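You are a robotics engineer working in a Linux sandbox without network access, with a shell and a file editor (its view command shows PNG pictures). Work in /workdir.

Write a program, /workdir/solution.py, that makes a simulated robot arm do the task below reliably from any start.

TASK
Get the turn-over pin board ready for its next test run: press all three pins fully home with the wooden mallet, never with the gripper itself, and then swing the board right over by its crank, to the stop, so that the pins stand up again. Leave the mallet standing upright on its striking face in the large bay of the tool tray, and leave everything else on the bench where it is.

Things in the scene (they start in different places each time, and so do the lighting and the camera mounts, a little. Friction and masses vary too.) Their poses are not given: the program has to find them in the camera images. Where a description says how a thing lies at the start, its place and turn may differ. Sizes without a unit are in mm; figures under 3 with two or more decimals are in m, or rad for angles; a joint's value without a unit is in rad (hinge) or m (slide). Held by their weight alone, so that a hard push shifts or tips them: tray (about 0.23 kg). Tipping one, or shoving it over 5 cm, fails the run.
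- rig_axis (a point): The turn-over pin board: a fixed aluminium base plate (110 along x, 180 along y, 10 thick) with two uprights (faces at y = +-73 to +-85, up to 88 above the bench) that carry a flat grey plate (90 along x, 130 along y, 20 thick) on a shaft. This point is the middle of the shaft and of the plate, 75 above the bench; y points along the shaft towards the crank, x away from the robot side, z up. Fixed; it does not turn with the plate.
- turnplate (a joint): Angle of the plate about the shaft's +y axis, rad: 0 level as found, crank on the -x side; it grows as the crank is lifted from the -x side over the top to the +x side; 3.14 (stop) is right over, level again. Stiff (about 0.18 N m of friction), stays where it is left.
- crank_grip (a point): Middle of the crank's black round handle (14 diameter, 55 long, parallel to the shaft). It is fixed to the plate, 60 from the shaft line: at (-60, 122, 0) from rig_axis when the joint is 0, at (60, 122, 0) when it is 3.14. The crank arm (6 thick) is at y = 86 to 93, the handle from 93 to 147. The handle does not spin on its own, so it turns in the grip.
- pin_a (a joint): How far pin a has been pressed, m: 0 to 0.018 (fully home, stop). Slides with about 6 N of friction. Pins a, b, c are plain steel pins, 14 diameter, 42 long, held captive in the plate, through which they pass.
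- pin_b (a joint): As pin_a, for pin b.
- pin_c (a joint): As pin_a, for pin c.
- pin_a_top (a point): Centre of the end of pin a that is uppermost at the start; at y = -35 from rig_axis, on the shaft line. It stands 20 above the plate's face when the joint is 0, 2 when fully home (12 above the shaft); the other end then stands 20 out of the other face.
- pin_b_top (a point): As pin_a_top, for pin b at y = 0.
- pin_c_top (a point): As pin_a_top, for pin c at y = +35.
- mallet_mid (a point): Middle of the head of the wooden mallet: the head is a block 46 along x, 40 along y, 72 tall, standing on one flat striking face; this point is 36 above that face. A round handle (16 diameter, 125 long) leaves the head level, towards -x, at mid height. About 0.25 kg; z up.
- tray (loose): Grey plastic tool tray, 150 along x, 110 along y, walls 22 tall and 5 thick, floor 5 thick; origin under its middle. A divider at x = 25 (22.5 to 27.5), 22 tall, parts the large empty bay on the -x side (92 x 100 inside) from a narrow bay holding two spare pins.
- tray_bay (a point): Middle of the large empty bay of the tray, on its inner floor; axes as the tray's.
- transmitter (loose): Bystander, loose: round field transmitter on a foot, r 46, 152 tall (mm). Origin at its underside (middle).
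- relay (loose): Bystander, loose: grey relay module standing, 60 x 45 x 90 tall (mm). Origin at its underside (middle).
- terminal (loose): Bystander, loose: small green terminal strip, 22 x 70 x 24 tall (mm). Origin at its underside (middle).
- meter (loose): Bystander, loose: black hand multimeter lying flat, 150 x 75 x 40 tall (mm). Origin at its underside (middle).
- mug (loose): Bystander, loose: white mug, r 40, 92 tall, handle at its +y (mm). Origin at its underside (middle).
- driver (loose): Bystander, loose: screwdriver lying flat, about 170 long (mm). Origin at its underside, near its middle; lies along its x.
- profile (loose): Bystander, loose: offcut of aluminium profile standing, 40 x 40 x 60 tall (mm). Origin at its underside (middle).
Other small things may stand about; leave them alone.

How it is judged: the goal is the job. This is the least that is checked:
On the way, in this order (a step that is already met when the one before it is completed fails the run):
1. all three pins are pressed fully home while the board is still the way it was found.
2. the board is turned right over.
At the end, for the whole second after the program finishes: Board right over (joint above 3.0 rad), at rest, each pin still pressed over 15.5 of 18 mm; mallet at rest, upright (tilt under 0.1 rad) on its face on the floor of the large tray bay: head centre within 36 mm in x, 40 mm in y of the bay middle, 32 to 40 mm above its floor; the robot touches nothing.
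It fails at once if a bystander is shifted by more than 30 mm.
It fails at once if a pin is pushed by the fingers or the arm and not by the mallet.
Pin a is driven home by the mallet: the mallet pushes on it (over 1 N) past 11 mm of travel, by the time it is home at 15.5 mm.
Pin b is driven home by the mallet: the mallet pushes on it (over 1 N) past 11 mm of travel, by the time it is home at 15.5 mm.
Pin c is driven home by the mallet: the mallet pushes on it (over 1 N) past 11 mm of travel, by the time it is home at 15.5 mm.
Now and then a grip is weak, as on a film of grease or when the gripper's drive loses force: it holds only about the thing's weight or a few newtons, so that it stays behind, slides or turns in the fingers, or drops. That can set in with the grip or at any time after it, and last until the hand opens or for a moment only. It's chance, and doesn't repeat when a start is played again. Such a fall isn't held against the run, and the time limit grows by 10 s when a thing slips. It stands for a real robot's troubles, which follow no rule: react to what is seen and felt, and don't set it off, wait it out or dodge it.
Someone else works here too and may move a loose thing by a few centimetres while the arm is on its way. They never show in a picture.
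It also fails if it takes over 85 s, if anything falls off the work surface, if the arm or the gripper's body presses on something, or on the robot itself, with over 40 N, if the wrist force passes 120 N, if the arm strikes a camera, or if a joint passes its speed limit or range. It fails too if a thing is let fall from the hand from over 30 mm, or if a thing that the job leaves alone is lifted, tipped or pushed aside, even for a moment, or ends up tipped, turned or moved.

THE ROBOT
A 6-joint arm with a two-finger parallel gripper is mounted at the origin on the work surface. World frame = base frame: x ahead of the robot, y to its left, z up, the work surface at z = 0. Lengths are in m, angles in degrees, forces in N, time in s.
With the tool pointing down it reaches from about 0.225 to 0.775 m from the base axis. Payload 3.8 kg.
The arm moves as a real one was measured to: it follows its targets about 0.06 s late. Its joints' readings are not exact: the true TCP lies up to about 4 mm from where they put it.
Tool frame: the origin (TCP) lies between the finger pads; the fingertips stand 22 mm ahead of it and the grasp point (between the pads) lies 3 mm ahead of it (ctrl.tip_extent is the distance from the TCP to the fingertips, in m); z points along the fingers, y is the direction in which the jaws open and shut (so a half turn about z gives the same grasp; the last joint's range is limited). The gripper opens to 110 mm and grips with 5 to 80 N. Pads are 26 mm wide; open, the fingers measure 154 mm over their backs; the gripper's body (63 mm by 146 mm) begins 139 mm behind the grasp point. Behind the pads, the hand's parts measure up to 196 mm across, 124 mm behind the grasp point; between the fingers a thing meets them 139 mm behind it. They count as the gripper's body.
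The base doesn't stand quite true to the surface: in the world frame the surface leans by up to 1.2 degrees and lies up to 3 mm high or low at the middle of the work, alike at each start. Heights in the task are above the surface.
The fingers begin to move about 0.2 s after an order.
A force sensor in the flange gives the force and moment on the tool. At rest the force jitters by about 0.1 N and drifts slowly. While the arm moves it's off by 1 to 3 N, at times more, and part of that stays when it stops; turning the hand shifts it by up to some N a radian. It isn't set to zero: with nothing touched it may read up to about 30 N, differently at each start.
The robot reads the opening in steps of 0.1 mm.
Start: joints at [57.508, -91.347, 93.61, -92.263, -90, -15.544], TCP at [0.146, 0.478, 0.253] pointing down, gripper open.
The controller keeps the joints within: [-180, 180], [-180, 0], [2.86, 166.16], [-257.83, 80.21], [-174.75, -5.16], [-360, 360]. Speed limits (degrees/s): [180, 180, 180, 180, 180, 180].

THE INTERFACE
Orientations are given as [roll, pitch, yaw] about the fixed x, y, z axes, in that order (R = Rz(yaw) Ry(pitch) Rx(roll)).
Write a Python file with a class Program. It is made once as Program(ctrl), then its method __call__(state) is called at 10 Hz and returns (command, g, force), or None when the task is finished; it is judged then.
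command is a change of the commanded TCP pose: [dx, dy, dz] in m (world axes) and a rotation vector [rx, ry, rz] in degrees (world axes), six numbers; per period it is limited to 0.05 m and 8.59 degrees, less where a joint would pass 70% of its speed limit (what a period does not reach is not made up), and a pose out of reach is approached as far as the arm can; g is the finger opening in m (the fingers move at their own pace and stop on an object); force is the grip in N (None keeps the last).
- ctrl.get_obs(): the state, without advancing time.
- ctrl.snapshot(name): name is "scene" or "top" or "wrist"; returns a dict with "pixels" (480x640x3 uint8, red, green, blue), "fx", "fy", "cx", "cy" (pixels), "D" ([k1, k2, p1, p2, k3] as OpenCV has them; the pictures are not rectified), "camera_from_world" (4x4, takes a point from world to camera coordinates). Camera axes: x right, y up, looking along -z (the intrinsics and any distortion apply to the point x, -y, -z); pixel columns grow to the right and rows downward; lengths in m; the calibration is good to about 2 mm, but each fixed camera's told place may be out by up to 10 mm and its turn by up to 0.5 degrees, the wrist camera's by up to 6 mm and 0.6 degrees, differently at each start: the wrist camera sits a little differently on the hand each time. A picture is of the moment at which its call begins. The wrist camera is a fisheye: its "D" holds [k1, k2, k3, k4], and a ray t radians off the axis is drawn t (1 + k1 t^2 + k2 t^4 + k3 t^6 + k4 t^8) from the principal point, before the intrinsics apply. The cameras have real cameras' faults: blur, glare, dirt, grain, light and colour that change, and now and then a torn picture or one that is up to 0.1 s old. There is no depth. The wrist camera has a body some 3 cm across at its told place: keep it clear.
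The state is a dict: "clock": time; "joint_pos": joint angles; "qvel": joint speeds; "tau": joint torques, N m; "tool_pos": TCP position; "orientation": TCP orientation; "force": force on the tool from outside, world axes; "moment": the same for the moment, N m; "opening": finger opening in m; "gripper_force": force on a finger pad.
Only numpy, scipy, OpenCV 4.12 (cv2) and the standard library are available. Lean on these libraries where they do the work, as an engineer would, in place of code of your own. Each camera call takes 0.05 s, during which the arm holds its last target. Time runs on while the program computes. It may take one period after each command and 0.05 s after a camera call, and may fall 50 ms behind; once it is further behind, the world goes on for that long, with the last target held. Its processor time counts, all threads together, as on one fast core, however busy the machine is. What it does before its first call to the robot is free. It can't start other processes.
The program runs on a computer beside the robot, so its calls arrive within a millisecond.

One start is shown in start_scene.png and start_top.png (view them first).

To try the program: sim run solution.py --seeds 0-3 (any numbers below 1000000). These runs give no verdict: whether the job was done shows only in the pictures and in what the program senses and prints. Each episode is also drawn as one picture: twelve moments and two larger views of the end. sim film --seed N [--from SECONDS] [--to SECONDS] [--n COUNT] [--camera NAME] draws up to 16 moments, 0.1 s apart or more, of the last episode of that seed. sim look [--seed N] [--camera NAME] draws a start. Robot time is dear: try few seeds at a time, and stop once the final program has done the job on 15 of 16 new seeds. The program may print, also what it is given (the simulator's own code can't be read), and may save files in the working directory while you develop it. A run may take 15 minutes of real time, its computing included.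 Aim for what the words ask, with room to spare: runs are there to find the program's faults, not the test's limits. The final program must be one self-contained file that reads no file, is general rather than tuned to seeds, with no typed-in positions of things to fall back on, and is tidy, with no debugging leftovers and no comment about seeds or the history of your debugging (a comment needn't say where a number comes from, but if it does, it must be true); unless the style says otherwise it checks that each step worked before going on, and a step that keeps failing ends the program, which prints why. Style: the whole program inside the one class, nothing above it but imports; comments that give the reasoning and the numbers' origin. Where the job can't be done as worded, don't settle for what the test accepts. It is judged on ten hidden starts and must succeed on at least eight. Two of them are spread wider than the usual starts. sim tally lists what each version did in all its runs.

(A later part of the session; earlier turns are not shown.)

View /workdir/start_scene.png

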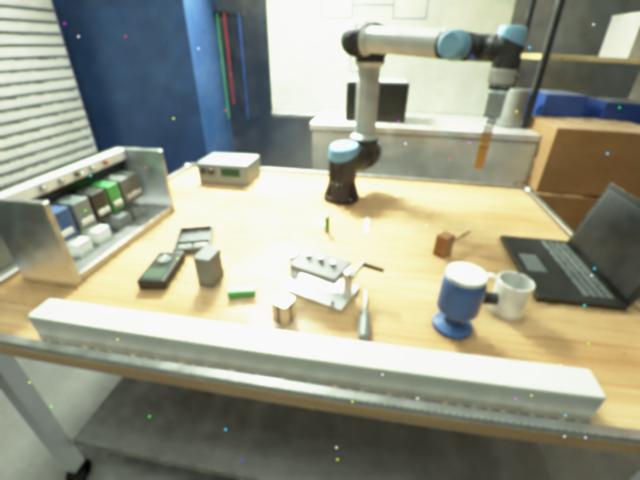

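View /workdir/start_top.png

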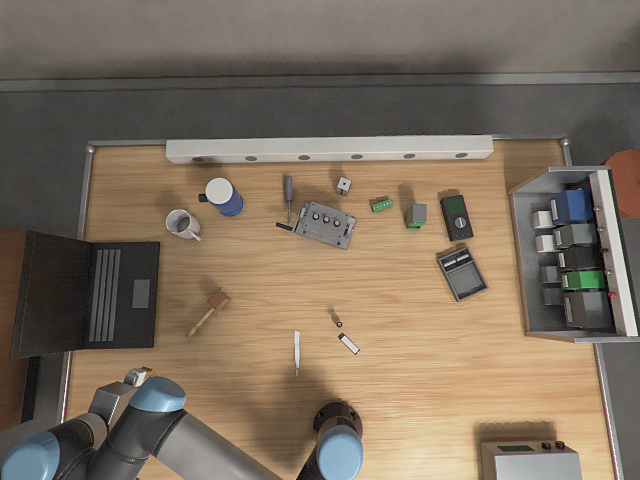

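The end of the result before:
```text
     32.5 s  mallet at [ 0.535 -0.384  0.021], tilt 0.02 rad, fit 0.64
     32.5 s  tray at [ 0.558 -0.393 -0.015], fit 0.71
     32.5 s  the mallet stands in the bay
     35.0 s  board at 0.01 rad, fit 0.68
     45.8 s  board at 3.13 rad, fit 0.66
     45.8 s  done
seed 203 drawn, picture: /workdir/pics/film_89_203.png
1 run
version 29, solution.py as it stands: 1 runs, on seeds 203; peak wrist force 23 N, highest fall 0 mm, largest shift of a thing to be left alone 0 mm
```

```bash
cd /workdir && sim run solution.py --seeds 300-307 > f1.txt; grep -v "pin at\|tray at\|drawn" f1.txt | cut -c1-220; sim tally | tail -1
```

```text
seed 300: ran (46.15 s, 0.85 s of it while the program computed)
  peaks (forces smoothed over 0.04 s; joint_speed as a share of its limit): {'wrist_N': 20.4, 'joint_speed': 0.48}; upsets: ['mallet was moved 15 mm at 6.1 s']
  printed:
      5.0 s  board at [ 0.5422 -0.0922  0.0707], fit 0.59
      6.7 s  mallet at [ 0.421 -0.484  0.025], tilt 0.01 rad, fit 0.55
      7.7 s  mallet at [ 0.421 -0.484  0.025], tilt 0.01 rad, fit 0.55
     30.8 s  mallet at [0.513 0.456 0.042], tilt 0.01 rad, fit 0.61
     30.8 s  the mallet stands in the bay
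     34.0 s  board at -0.01 rad, fit 0.60
     44.7 s  board at 3.14 rad, fit 0.60
     44.7 s  done
seed 301: ran (47.14 s, 0.94 s of it while the program computed)
  peaks (forces smoothed over 0.04 s; joint_speed as a share of its limit): {'wrist_N': 23.75, 'joint_speed': 0.59}; upsets: ['mallet was moved 23 mm at 6.7 s']
  printed:
      5.0 s  board at [ 0.5779 -0.0128  0.069 ], fit 0.59
      9.1 s  mallet at [ 0.408 -0.237  0.03 ], tilt 0.01 rad, fit 0.47
     10.1 s  mallet at [ 0.408 -0.236  0.029], tilt 0.01 rad, fit 0.52
     32.3 s  mallet at [0.383 0.325 0.036], tilt 0.01 rad, fit 0.61
     32.3 s  the mallet stands in the bay
     35.0 s  board at 0.01 rad, fit 0.66
     45.6 s  board at 3.13 rad, fit 0.66
     45.6 s  done
seed 302: ran (45.43 s, 1.02 s of it while the program computed)
  peaks (forces smoothed over 0.04 s; joint_speed as a share of its limit): {'wrist_N': 23.6, 'joint_speed': 0.42}; upsets: ['mallet was moved 35 mm at 1.3 s']
  printed:
      5.4 s  board at [ 0.6257 -0.1001  0.0685], fit 0.60
      7.5 s  mallet at [0.383 0.351 0.038], tilt 0.01 rad, fit 0.45
      8.5 s  mallet at [0.383 0.351 0.039], tilt 0.01 rad, fit 0.58
     30.7 s  mallet at [ 0.402 -0.23   0.031], tilt 0.00 rad, fit 0.63
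     30.7 s  the mallet stands in the bay
     33.3 s  board at -0.01 rad, fit 0.64
     43.9 s  board at 3.13 rad, fit 0.61
     43.9 s  done
seed 303: ran (45.58 s, 0.78 s of it while the program computed)
  peaks (forces smoothed over 0.04 s; joint_speed as a share of its limit): {'wrist_N': 21.33, 'joint_speed': 0.58}
  printed:
      5.1 s  board at [ 0.6143 -0.0547  0.07  ], fit 0.61
      7.0 s  mallet at [ 0.319 -0.295  0.03 ], tilt 0.00 rad, fit 0.59
      7.9 s  mallet at [ 0.319 -0.294  0.029], tilt 0.02 rad, fit 0.63
     30.5 s  mallet at [0.551 0.398 0.04 ], tilt 0.02 rad, fit 0.61
     30.5 s  the mallet stands in the bay
     33.2 s  board at -0.02 rad, fit 0.67
     44.1 s  board at 3.13 rad, fit 0.64
     44.1 s  done
seed 304: ran (45.63 s, 0.72 s of it while the program computed)
  peaks (forces smoothed over 0.04 s; joint_speed as a share of its limit): {'wrist_N': 22.36, 'joint_speed': 0.52}
  printed:
      4.8 s  board at [0.6464 0.0387 0.0689], fit 0.64
      6.3 s  mallet at [0.521 0.298 0.033], tilt 0.01 rad, fit 0.67
      7.2 s  mallet at [0.52  0.298 0.033], tilt 0.01 rad, fit 0.69
     30.4 s  mallet at [ 0.45  -0.428  0.027], tilt 0.01 rad, fit 0.60
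     30.4 s  the mallet stands in the bay
     33.4 s  board at 0.01 rad, fit 0.63
     44.1 s  board at 3.13 rad, fit 0.66
     44.1 s  done
seed 305: ran (43.35 s, 1.05 s of it while the program computed)
  peaks (forces smoothed over 0.04 s; joint_speed as a share of its limit): {'wrist_N': 24.79, 'joint_speed': 0.6}; upsets: ['mallet was moved 32 mm at 5.0 s']
  printed:
      4.5 s  board at [0.531  0.0561 0.07  ], fit 0.59
      6.0 s  mallet at [ 0.405 -0.165  0.031], tilt 0.01 rad, fit 0.53
      7.0 s  mallet at [ 0.405 -0.164  0.031], tilt 0.00 rad, fit 0.54
     28.4 s  mallet at [0.403 0.273 0.035], tilt 0.01 rad, fit 0.60
     28.4 s  the mallet stands in the bay
     31.1 s  board at 0.02 rad, fit 0.62
     41.8 s  board at 3.14 rad, fit 0.57
     41.8 s  done
seed 306: ran (44.78 s, 0.88 s of it while the program computed)
  peaks (forces smoothed over 0.04 s; joint_speed as a share of its limit): {'wrist_N': 25.14, 'joint_speed': 0.58}; upsets: ['mallet was moved 31 mm at 3.0 s']
  printed:
      5.0 s  board at [ 0.6202 -0.0145  0.0698], fit 0.54
      6.6 s  mallet at [ 0.484 -0.23   0.028], tilt 0.01 rad, fit 0.46
      7.6 s  mallet at [ 0.485 -0.228  0.026], tilt 0.01 rad, fit 0.45
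     30.2 s  mallet at [0.542 0.376 0.04 ], tilt 0.01 rad, fit 0.58
     30.2 s  the mallet stands in the bay
     32.6 s  board at -0.00 rad, fit 0.57
     43.3 s  board at 3.16 rad, fit 0.60
     43.3 s  done
seed 307: ran (63.07 s, 1.77 s of it while the program computed)
  peaks (forces smoothed over 0.04 s; joint_speed as a share of its limit): {'wrist_N': 22.96, 'joint_speed': 0.55}
  printed:
      4.8 s  board at [0.6054 0.0423 0.0703], fit 0.56
      6.8 s  mallet at [ 0.444 -0.427  0.029], tilt 0.00 rad, fit 0.37
      6.8 s  mallet at [ 0.444 -0.427  0.029], tilt 0.00 rad, fit 0.36
      9.6 s  mallet at [0.28  0.179 0.035], tilt 0.03 rad, fit 0.11
      9.6 s  mallet at [0.383 0.017 0.035], tilt 0.00 rad, fit 0.18
     14.1 s  mallet at [ 0.253 -0.472  0.03 ], tilt 0.02 rad, fit 0.25
     14.1 s  mallet at [ 0.288 -0.593  0.03 ], tilt 0.01 rad, fit 0.35
     22.7 s  mallet at [ 0.444 -0.427  0.028], tilt 0.00 rad, fit 0.41
     23.6 s  mallet at [ 0.444 -0.427  0.029], tilt 0.00 rad, fit 0.38
     23.6 s  mallet at [ 0.444 -0.427  0.028], tilt 0.00 rad, fit 0.38
     25.3 s  mallet at [ 0.444 -0.427  0.028], tilt 0.00 rad, fit 0.40
     26.3 s  mallet at [ 0.444 -0.427  0.029], tilt 0.00 rad, fit 0.40
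     48.4 s  mallet at [0.388 0.24  0.039], tilt 0.01 rad, fit 0.58
     48.4 s  the mallet stands in the bay
     51.0 s  board at -0.01 rad, fit 0.66
     61.6 s  board at 3.13 rad, fit 0.63
     61.6 s  done
8 run
version 29, solution.py as it stands: 9 runs, on seeds 203,300-307; peak wrist force 25 N, highest fall 0 mm, largest shift of a thing to be left alone 0 mm
```

```bash
cd /workdir && sim film --seed 307 --from 6.6 --to 23.5 --n 2 --camera wrist; cat top.py; cat vision.py
```

```text
picture: /workdir/pics/part_61_307.png
    DT = 0.1             # control period
    TRAVEL = 0.20        # TCP height that takes the fingertips over the tallest bystander (152 mm)
    CARRY = 0.21         # TCP height that takes the held mallet's striking face over it
    BALANCE = 0.009      # the mallet balances about this far from the head's middle (wrist moments)
    GOOD_FIT = 0.38      # true fits scored 0.42 to 0.79 in trials, fits 1 cm off 0.1 to 0.38
    SURE_FIT = 0.48      # below this, other explanations of a picture are tried as well
    PIN_HOME = 20.0      # over three times a pin's friction: only its stop pushes back this hard

    class Failed(Exception):
        """A step keeps failing; the program ends."""

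    class Slipped(Exception):
        """The grip on the mallet has gone weak, or the mallet has moved in it."""

    class Dropped(Exception):
        """The mallet has left the fingers."""

    def __init__(self, ctrl):
        cv2.setNumThreads(1)
        self.ctrl = ctrl
        self.build_models()
        self.down = self.pose(roll=np.pi)  # the tool pointing down, at yaw 0
        self.mount_error = np.eye(4)       # correction to the wrist camera's told pose
        self.opening, self.grip_force = 0.11, 40.0
        self.state = self.target = None    # latest state, commanded tool pose
        self.parked = None                 # the start pose, which leaves the top camera's view free
        self.rig = self.tray = self.mallet = None
        self.mallet_guesses = []
        self.clutter = None                # map of the free distance around each spot of the bench
        self.stood = None                  # where the mallet last stood upright
        self.toppled_from = None           # where its foot was before it fell over
        self.dropped = False               # whether it has fallen and not been seen since
        self.held = None                   # the mallet's pose in the tool frame while it is held
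        self.held_seen = None              # the same as the wrist camera sees it, to compare with
        self.held_width = 0.0              # width of the part last gripped
        self.watch_grip = False            # whether a loss of grip force is to interrupt the work
        self.spare = 0.022                 # how much wider than the head the fingers come down
        self.pins_left = [0.035, 0.0, -0.035]
        self.job = self.run()

    def __call__(self, state):
        self.state = state
        try:
            return next(self.job, None)
        except self.Failed as reason:
            print(f"Stopped at {state['clock']:.1f} s: {reason}")
            return None

    def log(self, text):
        print(f"{self.state['clock']:5.1f} s  {text}")

    # ------------------------------------------------------------------ geometry

    @staticmethod
    def pose(xyz=(0, 0, 0), yaw=0.0, pitch=0.0, roll=0.0):
        matrix = np.eye(4)
        matrix[:3, :3] = Rotation.from_euler("xyz", [roll, pitch, yaw]).as_matrix()
        matrix[:3, 3] = xyz
        return matrix

    @staticmethod
    def apply(matrix, points):
        return np.asarray(points, float) @ matrix[:3, :3].T + matrix[:3, 3]

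    @staticmethod
    def yaw_of(matrix):
        return np.arctan2(matrix[1, 0], matrix[0, 0])

    @staticmethod
    def wrap(angle):
        return (angle + np.pi) % (2 * np.pi) - np.pi

    @staticmethod
    def nudge(step):
        """The small motion with translation step[:3] and rotation vector step[3:]."""
        matrix = np.eye(4)
        matrix[:3, :3] = cv2.Rodrigues(np.array(step[3:6], float))[0]
        matrix[:3, 3] = step[:3]
        return matrix

    # ------------------------------------------------------------------ edge models

    def build_models(self):
        """Sizes in mm from the task; the plate's screws and collars were measured in pictures."""
        self.mallet_model = self.model(  # the head's rounded edges make it look 1 mm smaller
            boxes=[((-22.5, -19.5, -35.5), (22.5, 19.5, 35.5))], rods=[((-23, 0, 0), (-148, 0, 0), 8)], step=7)
        self.tray_model = self.model(
            boxes=[((-75, -55, 0), (75, 55, 22))],
            rims=[((-70, -50, 22), (22.5, 50, 22)), ((27.5, -50, 22), (70, 50, 22))], step=12)
        spots = [(x, y, 3) for x in (-36, 36) for y in (-55, 55)] + [(0, y, 11) for y in (-35, 0, 35)]
        self.board_model, self.pressed_model = (self.model(
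            boxes=[((-45, -65, -10), (45, 65, 10))], spots=spots, step=10,
            rods=[((-60, 93, 0), (-60, 147, 0), 7)]
            + [((0, y, 10 * side), (0, y, 30 * side), 7) for y in (-35, 0, 35)]) for side in (1, -1))

    @staticmethod
    def model(step, boxes, rods=(), rims=(), spots=()):
        """Sample edges as rows: point, tangent, normals of the two faces that meet, solid's index."""
        unit, rows, solids = np.eye(3), [], []

        def line(start, end, normal_a, normal_b, solid):
            length = np.linalg.norm(end - start)
            count = max(2, round(length / step))
            for t in (np.arange(count) + 0.5) / count:
                rows.append([*(start + t * (end - start)), *(end - start) / length, *normal_a, *normal_b, solid])

        def circle(centre, axis, radius, solid, cap, side):
            first = np.roll(np.abs(axis), 1)
            for angle in np.arange(8) * np.pi / 4:
                out = np.cos(angle) * first + np.sin(angle) * np.cross(axis, first)
                faces = [*(axis if cap else out), *(out if side else axis)]
                rows.append([*(centre + radius * out), *np.cross(axis, out), *faces, solid])

        for box in np.array(boxes, float):
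            for k, i, j in itertools.product(range(3), (0, 1), (0, 1)):
                a, b = (k + 1) % 3, (k + 2) % 3
                ends = box.copy()
                ends[:, a], ends[:, b] = box[i, a], box[j, b]
                line(*ends, (2 * i - 1) * unit[a], (2 * j - 1) * unit[b], len(solids))
            solids.append(box)
        for rim in np.array(rims, float):
            for k, i in itertools.product((0, 1), (0, 1)):
                ends = rim.copy()
                ends[:, k] = rim[i, k]
                line(*ends, unit[2], unit[2], 0)
        for (x, y, radius), side in itertools.product(spots, (1, -1)):
            circle(np.array([x, y, side * boxes[0][1][2]]), side * unit[2], radius, 0, cap=True, side=False)
        spines = []
        for start, end, radius in rods:
            ends = np.array([start, end], float)
            length = np.linalg.norm(ends[1] - ends[0])
            axis = (ends[1] - ends[0]) / length
            circle(ends[0], axis, radius, len(solids), cap=False, side=True)
            circle(ends[1], axis, radius, len(solids), cap=True, side=True)
            count = round(length / step)
            spines += [[*(ends[0] + t * length * axis), *axis, radius, len(solids)]
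                       for t in (np.arange(count) + 0.5) / count]
            girth = radius * (1 - np.abs(axis))
            solids.append([ends.min(0) - girth, ends.max(0) + girth])
        rows, spines = np.array(rows), np.array(spines).reshape(-1, 8)
        rows[:, :3] /= 1000
        spines[:, [0, 1, 2, 6]] /= 1000
        return SimpleNamespace(rows=rows, spines=spines, solids=np.array(solids) / 1000)

    @staticmethod
    def edges(model, eye):
        """Points and tangents of the model's edges that an eye (in the model's frame) can see."""
        rows, spines = model.rows, model.spines
        sight = eye - rows[:, :3]
        rows = rows[np.maximum((sight * rows[:, 6:9]).sum(1), (sight * rows[:, 9:12]).sum(1)) > 0]
        side = np.cross(spines[:, 3:6], eye - spines[:, :3])
        side *= spines[:, 6:7] / (np.linalg.norm(side, axis=1, keepdims=True) + 1e-9)
        points = np.vstack([rows[:, :3], spines[:, :3] + side, spines[:, :3] - side])
        tangents = np.vstack([rows[:, 3:6], spines[:, 3:6], spines[:, 3:6]])
        owner = np.concatenate([rows[:, 12], spines[:, 7], spines[:, 7]])
        seen = np.ones(len(points), bool)
        for index, solid in enumerate(model.solids):
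            cuts = (solid[:, None] - points) / (eye - points + 1e-9)
            seen &= (owner == index) | (cuts.max(0).min(1) < np.maximum(cuts.min(0).max(1), 0) + 1e-3)
        return points[seen], tangents[seen]

    # ------------------------------------------------------------------ pictures

    def make_view(self, shots, tool, opening):
        """Features, calibration and usable area of three pictures taken at rest."""
        a, b, c = (shot["pixels"] for shot in shots)
        median = np.maximum(np.minimum(a, b), np.minimum(np.maximum(a, b), c))  # drops tears and grain
        shot = shots[-1]
        wrist = len(shot["D"]) == 4
        # Log brightness and two log colour ratios: their steps hardly depend on the lighting.
        logs = cv2.log(cv2.GaussianBlur(median.astype(np.float32), (0, 0), 1.0 if wrist else 0.7) + 12)
        mix = np.array([[0.33, 0.33, 0.33], [2.5, -2.5, 0], [0, 1.5, -1.5]], np.float32)
        view = SimpleNamespace(
            image=cv2.transform(logs, mix), wrist=wrist, tool=tool, usable=np.ones(median.shape[:2], np.float32),
            K=np.array([[shot["fx"], 0, shot["cx"]], [0, shot["fy"], shot["cy"]], [0, 0, 1]]),
            D=np.array(shot["D"], float), camera=np.diag([1.0, -1, -1, 1]) @ shot["camera_from_world"])
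        if wrist:
            view.camera = self.mount_error @ view.camera
            view.usable[445:] = 0  # the gripper's body fills the last rows
            for side in (1, -1):  # each finger is a wedge, 26 mm wide, thickening towards its root
                self.hide(view, tool, [(x, side * (opening / 2 + y), z) for x in (-0.014, 0.014)
                                       for y, z in ((0, 0.023), (0.003, 0.023), (0, -0.1), (0.04, -0.1))])
        return view

    def hide(self, view, frame, corners):
        """Mark the outline of a convex body as unusable in the view."""
        hull = cv2.convexHull(self.project(view, view.camera @ frame, corners).astype(np.int32))
        cv2.fillConvexPoly(view.usable, hull, 0)
        cv2.polylines(view.usable, [hull], True, 0, 9)

    def project(self, view, camera_from_model, points):
        lens = cv2.fisheye.projectPoints if view.wrist else cv2.projectPoints
        rays = self.apply(camera_from_model, points).reshape(-1, 1, 3)
        return lens(rays, np.zeros(3), np.zeros(3), view.K, view.D)[0].reshape(-1, 2)

    @staticmethod
    def plan(view, image, corner, shape, cell):
        """Resample an image on a level grid (rows along x, columns along y) starting at a corner."""
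        homography = view.camera[:3] @ np.array([[0, cell, corner[0]], [cell, 0, corner[1]],
                                                 [0, 0, corner[2]], [0, 0, 1]])
        lens = cv2.fisheye.initUndistortRectifyMap if view.wrist else cv2.initUndistortRectifyMap
        maps = lens(view.K, view.D, np.linalg.inv(homography), np.eye(3),
                    (int(shape[1]), int(shape[0])), cv2.CV_32FC1)
        return cv2.remap(image, *maps, cv2.INTER_LINEAR)

    def greyness(self, plan):
        """0 where a plan is as warm in colour as the wooden bench, 1 where it has a third of that."""
        warmth = cv2.blur(plan[..., 1] / 2.5 + plan[..., 2] / 1.5, (3, 3))
        return np.clip(2 - 3 * warmth / max(np.percentile(warmth[::4, ::4], 65), 0.05), 0, 1)

    def search(self, view, model, rest, centre, reach, yaws, cell, count=1):
        """Slide and turn the model, lying in the pose `rest`, over the bench around `centre`.

        Every edge point scores the edge strength in its own direction, in a plan of the picture
        at its own height, which takes care of perspective. Returns the best (score, pose) pairs.
        """
        points, tangents = self.edges(model, self.apply(np.linalg.inv(rest), (0, 0, 5.0)))
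        points, tangents = self.apply(rest, points), tangents @ rest[:3, :3].T
        level = np.abs(tangents[:, 2]) < 0.5
        points, tangents = points[level], tangents[level]
        normals = np.arctan2(tangents[:, 1], tangents[:, 0]) + np.pi / 2
        heights = np.round(points[:, 2] / 0.004) * 0.004
        if view.wrist:  # crosswise edges count double, or the mallet would slide along its handle
            twice = np.r_[np.arange(len(points)), np.flatnonzero(np.abs(tangents[:, 1]) > 0.7)]
            points, normals, heights = points[twice], normals[twice], heights[twice]
        shape = (2 * np.broadcast_to(reach, 2) / cell).astype(int) + 1
        corner = np.asarray(centre[:2]) - reach
        pad = int(np.hypot(*points[:, :2].T).max() / cell) + 2
        inner = np.s_[pad:-pad, pad:-pad]

        strength = {}
        for z in sorted(set(heights)):
            grid = ((*(corner - pad * cell), z), shape + 2 * pad, cell)
            plan = self.plan(view, view.image, *grid)
            usable = cv2.erode(self.plan(view, view.usable, *grid), None)
            gx, gy = cv2.Sobel(plan, -1, 0, 1, scale=1 / 8), cv2.Sobel(plan, -1, 1, 0, scale=1 / 8)
            xx, xy, yy = (cv2.transform(g, np.ones((1, 3))) for g in (gx * gx, gx * gy, gy * gy))
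            scale = usable / (xx + yy + 0.05 ** 2)  # saturates, so that faint edges count too
            grey = self.greyness(plan) * usable
            floor = 0.2 * (1 - usable) - (grey if model is self.mallet_model else 0)
            along, across = (xx - yy) * scale, 2 * xy * scale
            strength[z] = [cv2.GaussianBlur(np.maximum(cv2.addWeighted(along, np.cos(t), across, np.sin(t), 0), 0),
                                            (3, 3), 0.6) + floor for t in np.arange(12) * np.pi / 6]

        best, best_yaw = np.full(shape, -np.inf, np.float32), np.zeros(shape)
        for yaw in yaws:
            cells = pad + np.round(self.apply(self.pose(yaw=yaw), points)[:, :2] / cell).astype(int)
            bins = np.round((normals + yaw) * 12 / np.pi).astype(int) % 12
            total = np.zeros(shape, np.float32)
            for (i, j), z, k in zip(cells.tolist(), heights, bins):
                total += strength[z][k][i:i + shape[0], j:j + shape[1]]
            best_yaw[total > best] = yaw
            best = np.maximum(best, total)
        best /= len(points)

        def window(size):
            return (int(size / cell) | 1,) * 2

        # Colour cues, taken from the last plan, which is at the height of the thing's top.
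        if model is self.mallet_model:  # the head is redder than the bench and has wood all round
            red = plan[..., 1]
            bench = cv2.medianBlur(np.clip(red * 100 + 80, 0, 255).astype(np.uint8), window(0.15)[0]) / 100 - 0.8
            excess = red - np.maximum(bench, 0.7 * np.median(red))
            excess = cv2.erode(cv2.blur(excess, window(0.009)), np.ones(window(0.021)))
            cue = 2 * np.clip(excess, -0.1, 0.15) - 0.6 * cv2.blur(grey, window(0.08))
            best += cue[inner] * (0.3 if view.wrist else 1)  # from close by, edges are the better guide
        elif model is self.tray_model:
            best += 0.3 * cv2.blur(grey, window(0.09))[inner]

        found = []
        for _ in range(count):
            i, j = np.unravel_index(best.argmax(), best.shape)
            found.append((float(best[i, j]), self.pose((*(corner + cell * np.array([i, j])), 0), best_yaw[i, j]) @ rest))
            cv2.circle(best, (int(j), int(i)), int((0.008 if view.wrist else 0.06) / cell), -1, -1)
        return found

    def match(self, view, model, placed, radius):
        """Find the picture's edge within `radius` pixels of each model edge point.

        Returns model points, their edge normals and matches in the picture, and the weights.
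        """
        frame = view.camera @ placed
        points, tangents = self.edges(model, np.linalg.inv(frame)[:3, 3])
        pixels = self.project(view, frame, points)
        along = self.project(view, frame, points + 0.001 * tangents) - pixels
        along /= np.linalg.norm(along, axis=1, keepdims=True) + 1e-9
        normals = along[:, ::-1] * (1, -1)
        offsets = np.arange(-radius - 2, radius + 3)
        lines = pixels[:, None] + offsets[:, None] * normals[:, None]
        profile = sum(cv2.remap(view.image, (lines + t * along[:, None]).astype(np.float32), None, cv2.INTER_LINEAR)
                      for t in (-1.5, 0, 1.5)) / 3
        usable = cv2.remap(view.usable, lines.astype(np.float32), None, cv2.INTER_NEAREST).min(1) > 0
        slope = np.linalg.norm(profile[:, 2:] - profile[:, :-2], axis=2) / 2
        before, middle, after = slope[:, :-2], slope[:, 1:-1], slope[:, 2:]
        offsets = offsets[2:-2]
        peaks = np.where((middle >= before) & (middle >= after), middle / (middle + 0.03), 0)
        pick = np.arange(len(points)), (peaks * np.exp(-0.5 * (offsets / radius) ** 2)).argmax(1)
        bend = np.maximum(2 * middle[pick] - before[pick] - after[pick], 1e-6)
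        shift = offsets[pick[1]] + np.clip((after[pick] - before[pick]) / (2 * bend), -0.5, 0.5)
        targets = pixels + shift[:, None] * normals
        return points[usable], normals[usable], targets[usable], peaks[pick][usable], shift[usable]

    def refine(self, views, model, placed, spread, apart=None):
        """Fit the pose to edges in the views; returns it with a quality from 0 to 1.

        `spread` gives the expected errors along and about the model's axes (0: held fixed). Given
        `apart`, the poses found in each view alone, the wrist camera's mount (told to within 6 mm
        and 0.6 degrees) is fitted too, so that they come to agree.
        """
        spread = np.concatenate([spread, bool(apart) * np.array([0.003] * 3 + [0.005] * 3)])
        free, cameras = spread > 0, [view.camera for view in views]
        x = np.zeros(free.sum())

        def unpack(x):
            step = np.zeros(12)
            step[free] = x * spread[free]
            return placed @ self.nudge(step[:6]), self.nudge(step[6:])

        def misfit(x):
            moved, mount = unpack(x)
            errors = [weights * ((self.project(view, mount @ camera @ moved, points) - targets) * normals).sum(1)
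                      for view, camera, (points, normals, targets, weights, _) in zip(views, cameras, matches)]
            errors = np.concatenate(errors)
            # Cauchy weighting of the edges alone: grain and shadows give false matches.
            return np.concatenate([np.sign(errors) * softness * np.sqrt(np.log1p((errors / softness) ** 2)), x])

        for radius in (6, 4, 3):
            guesses = apart or [unpack(x)[0]] * len(views)
            matches = [self.match(view, model, guess, 3 if apart else radius) for view, guess in zip(views, guesses)]
            softness = 10.0 if apart else 0.6
            apart = None
            if min(len(m[0]) for m in matches) < 15:
                return placed, 0.0
            x = least_squares(misfit, x, method="lm", max_nfev=5 * len(x) + 5, ftol=1e-3).x
            for view, camera in zip(views, cameras):
                view.camera = unpack(x)[1] @ camera
        placed, mount = unpack(x)
        self.mount_error = mount @ self.mount_error
        return placed, min(self.quality(view, model, placed) for view in views)

    def quality(self, view, model, placed):
        """Mean strength of the picture's edges that lie on the model's."""
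        weights, shift = self.match(view, model, placed, 3)[3:]
        return float(np.mean(weights * np.exp(-0.5 * (shift / 1.2) ** 2))) if len(shift) >= 15 else 0.0

    def locate(self, view, model, rest, guess, reach, turn, rise=0.005):
        """Best fit, with its quality, within `reach` and `turn` degrees of a guessed pose."""
        yaws = self.yaw_of(guess) + np.radians(np.arange(-turn, turn + 1, 1.5 if turn < 90 else 3))
        found = self.search(view, model, rest, guess[:3, 3], reach, yaws, 0.0015, count=5)
        tries = [placed @ self.pose(yaw=yaw) for score, placed in found if score > found[0][0] - 0.15
                 for yaw in (0, -0.025, 0.025)]
        return self.best_fit(view, model, tries, (0.005, 0.005, rise, 0.015, 0.015, 0.05), keep=6)

    def best_fit(self, view, model, tries, spread, keep):
        """Refine the `keep` most promising of several poses; returns the best and its quality."""
        tries = sorted(tries, key=lambda placed: -self.quality(view, model, placed))[:keep]
        return max((self.refine([view], model, placed, spread) for placed in tries), key=lambda fit: fit[1])
```

View /workdir/pics/part_61_307.png

```bash
cd /workdir && cat dbg.py; ls data | head -80; ls *.py; grep -h "mallet at" f1.txt *.txt | awk '{print $NF}' | sort -n | uniq -c | head -30
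```

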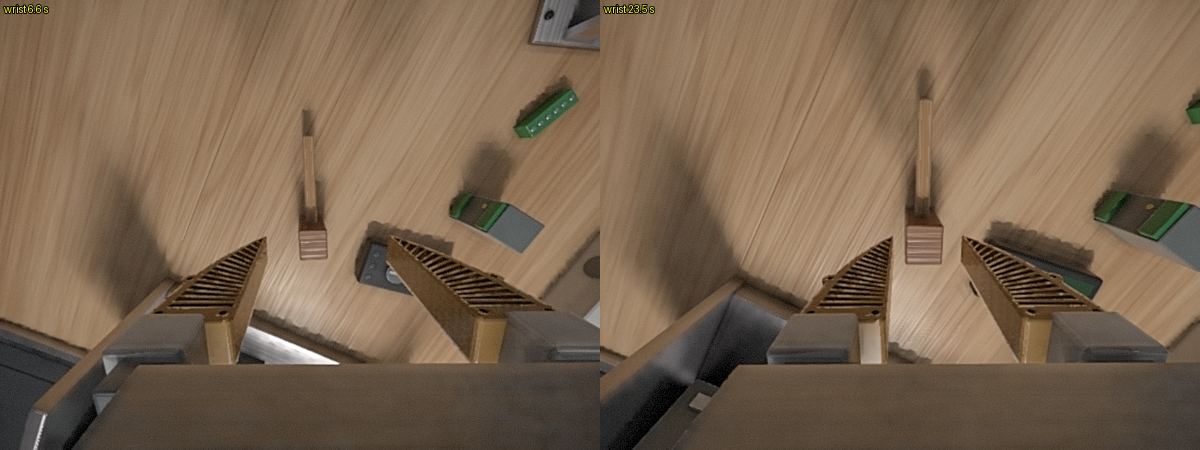

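```text


import pickle, os, time
_P = Program
class Program(_P):
    def __init__(s, ctrl):
        _P.__init__(s, ctrl); s.tr=[]; s.pics=[]; s.tag=None; s.shots=None
    def make_view(s, shots, tool, opening):
        if s.tag is None: s.tag='%06d'%(int(abs(shots[0]['camera_from_world']).sum()*1e6)%1000000); print('tag',s.tag)
        s.pics.append((s.state['clock'],shots[0],tool,opening,s.mount_error.copy(),None if s.held is None else s.held.copy()))
        return _P.make_view(s, shots, tool, opening)
    def __call__(s, st):
        r=_P.__call__(s, st)
        s.tr.append((st,s.target.copy(),s.opening))
        if r is None or (st['clock']>83 and len(s.tr)%30==0):
            pickle.dump((s.tr,s.pics,s.rig,s.tray),open(f'data/r{s.tag}.pk','wb'))
        return r
r133365.pk
r134109.pk
r153758.pk
r193568.pk
r213265.pk
r220667.pk
r221060.pk
r237827.pk
r282260.pk
r302130.pk
r321182.pk
r321954.pk
r345027.pk
r360115.pk
r370493.pk
r395500.pk
r432595.pk
r451601.pk
res.pk
s0.pk
s1.pk
s10.pk
s11.pk
s12.pk
s13.pk
s14.pk
s15.pk
s16.pk
s17.pk
s18.pk
s19.pk
s2.pk
s3.pk
s4.pk
s5.pk
s6.pk
s7.pk
s8.pk
s9.pk
w0.pk
w11.pk
w8.pk
w9.pk
cmp.py
cmp2.py
dbg.py
dev.py
devdrop.py
drop.py
head.py
lib.py
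old.py
probe0.py
probe1.py
solution.py
t1.py
t10.py
t2.py
t3.py
t4.py
t5.py
t6.py
t7.py
t8.py
t9.py
task.py
task28.py
top.py
tr.py
v1.py
vision.py
vt.py
      2 0.11
      2 0.18
      2 0.25
      2 0.35
      2 0.36
      3 0.37
      4 0.38
      5 0.39
      8 0.40
      3 0.41
      4 0.42
      4 0.43
      5 0.45
      3 0.46
      3 0.47
      2 0.48
      1 0.49
      1 0.50
      1 0.51
      2 0.52
      5 0.53
      3 0.54
      7 0.55
      4 0.56
     11 0.57
     11 0.58
      6 0.59
     15 0.60
      9 0.61
      4 0.62
```

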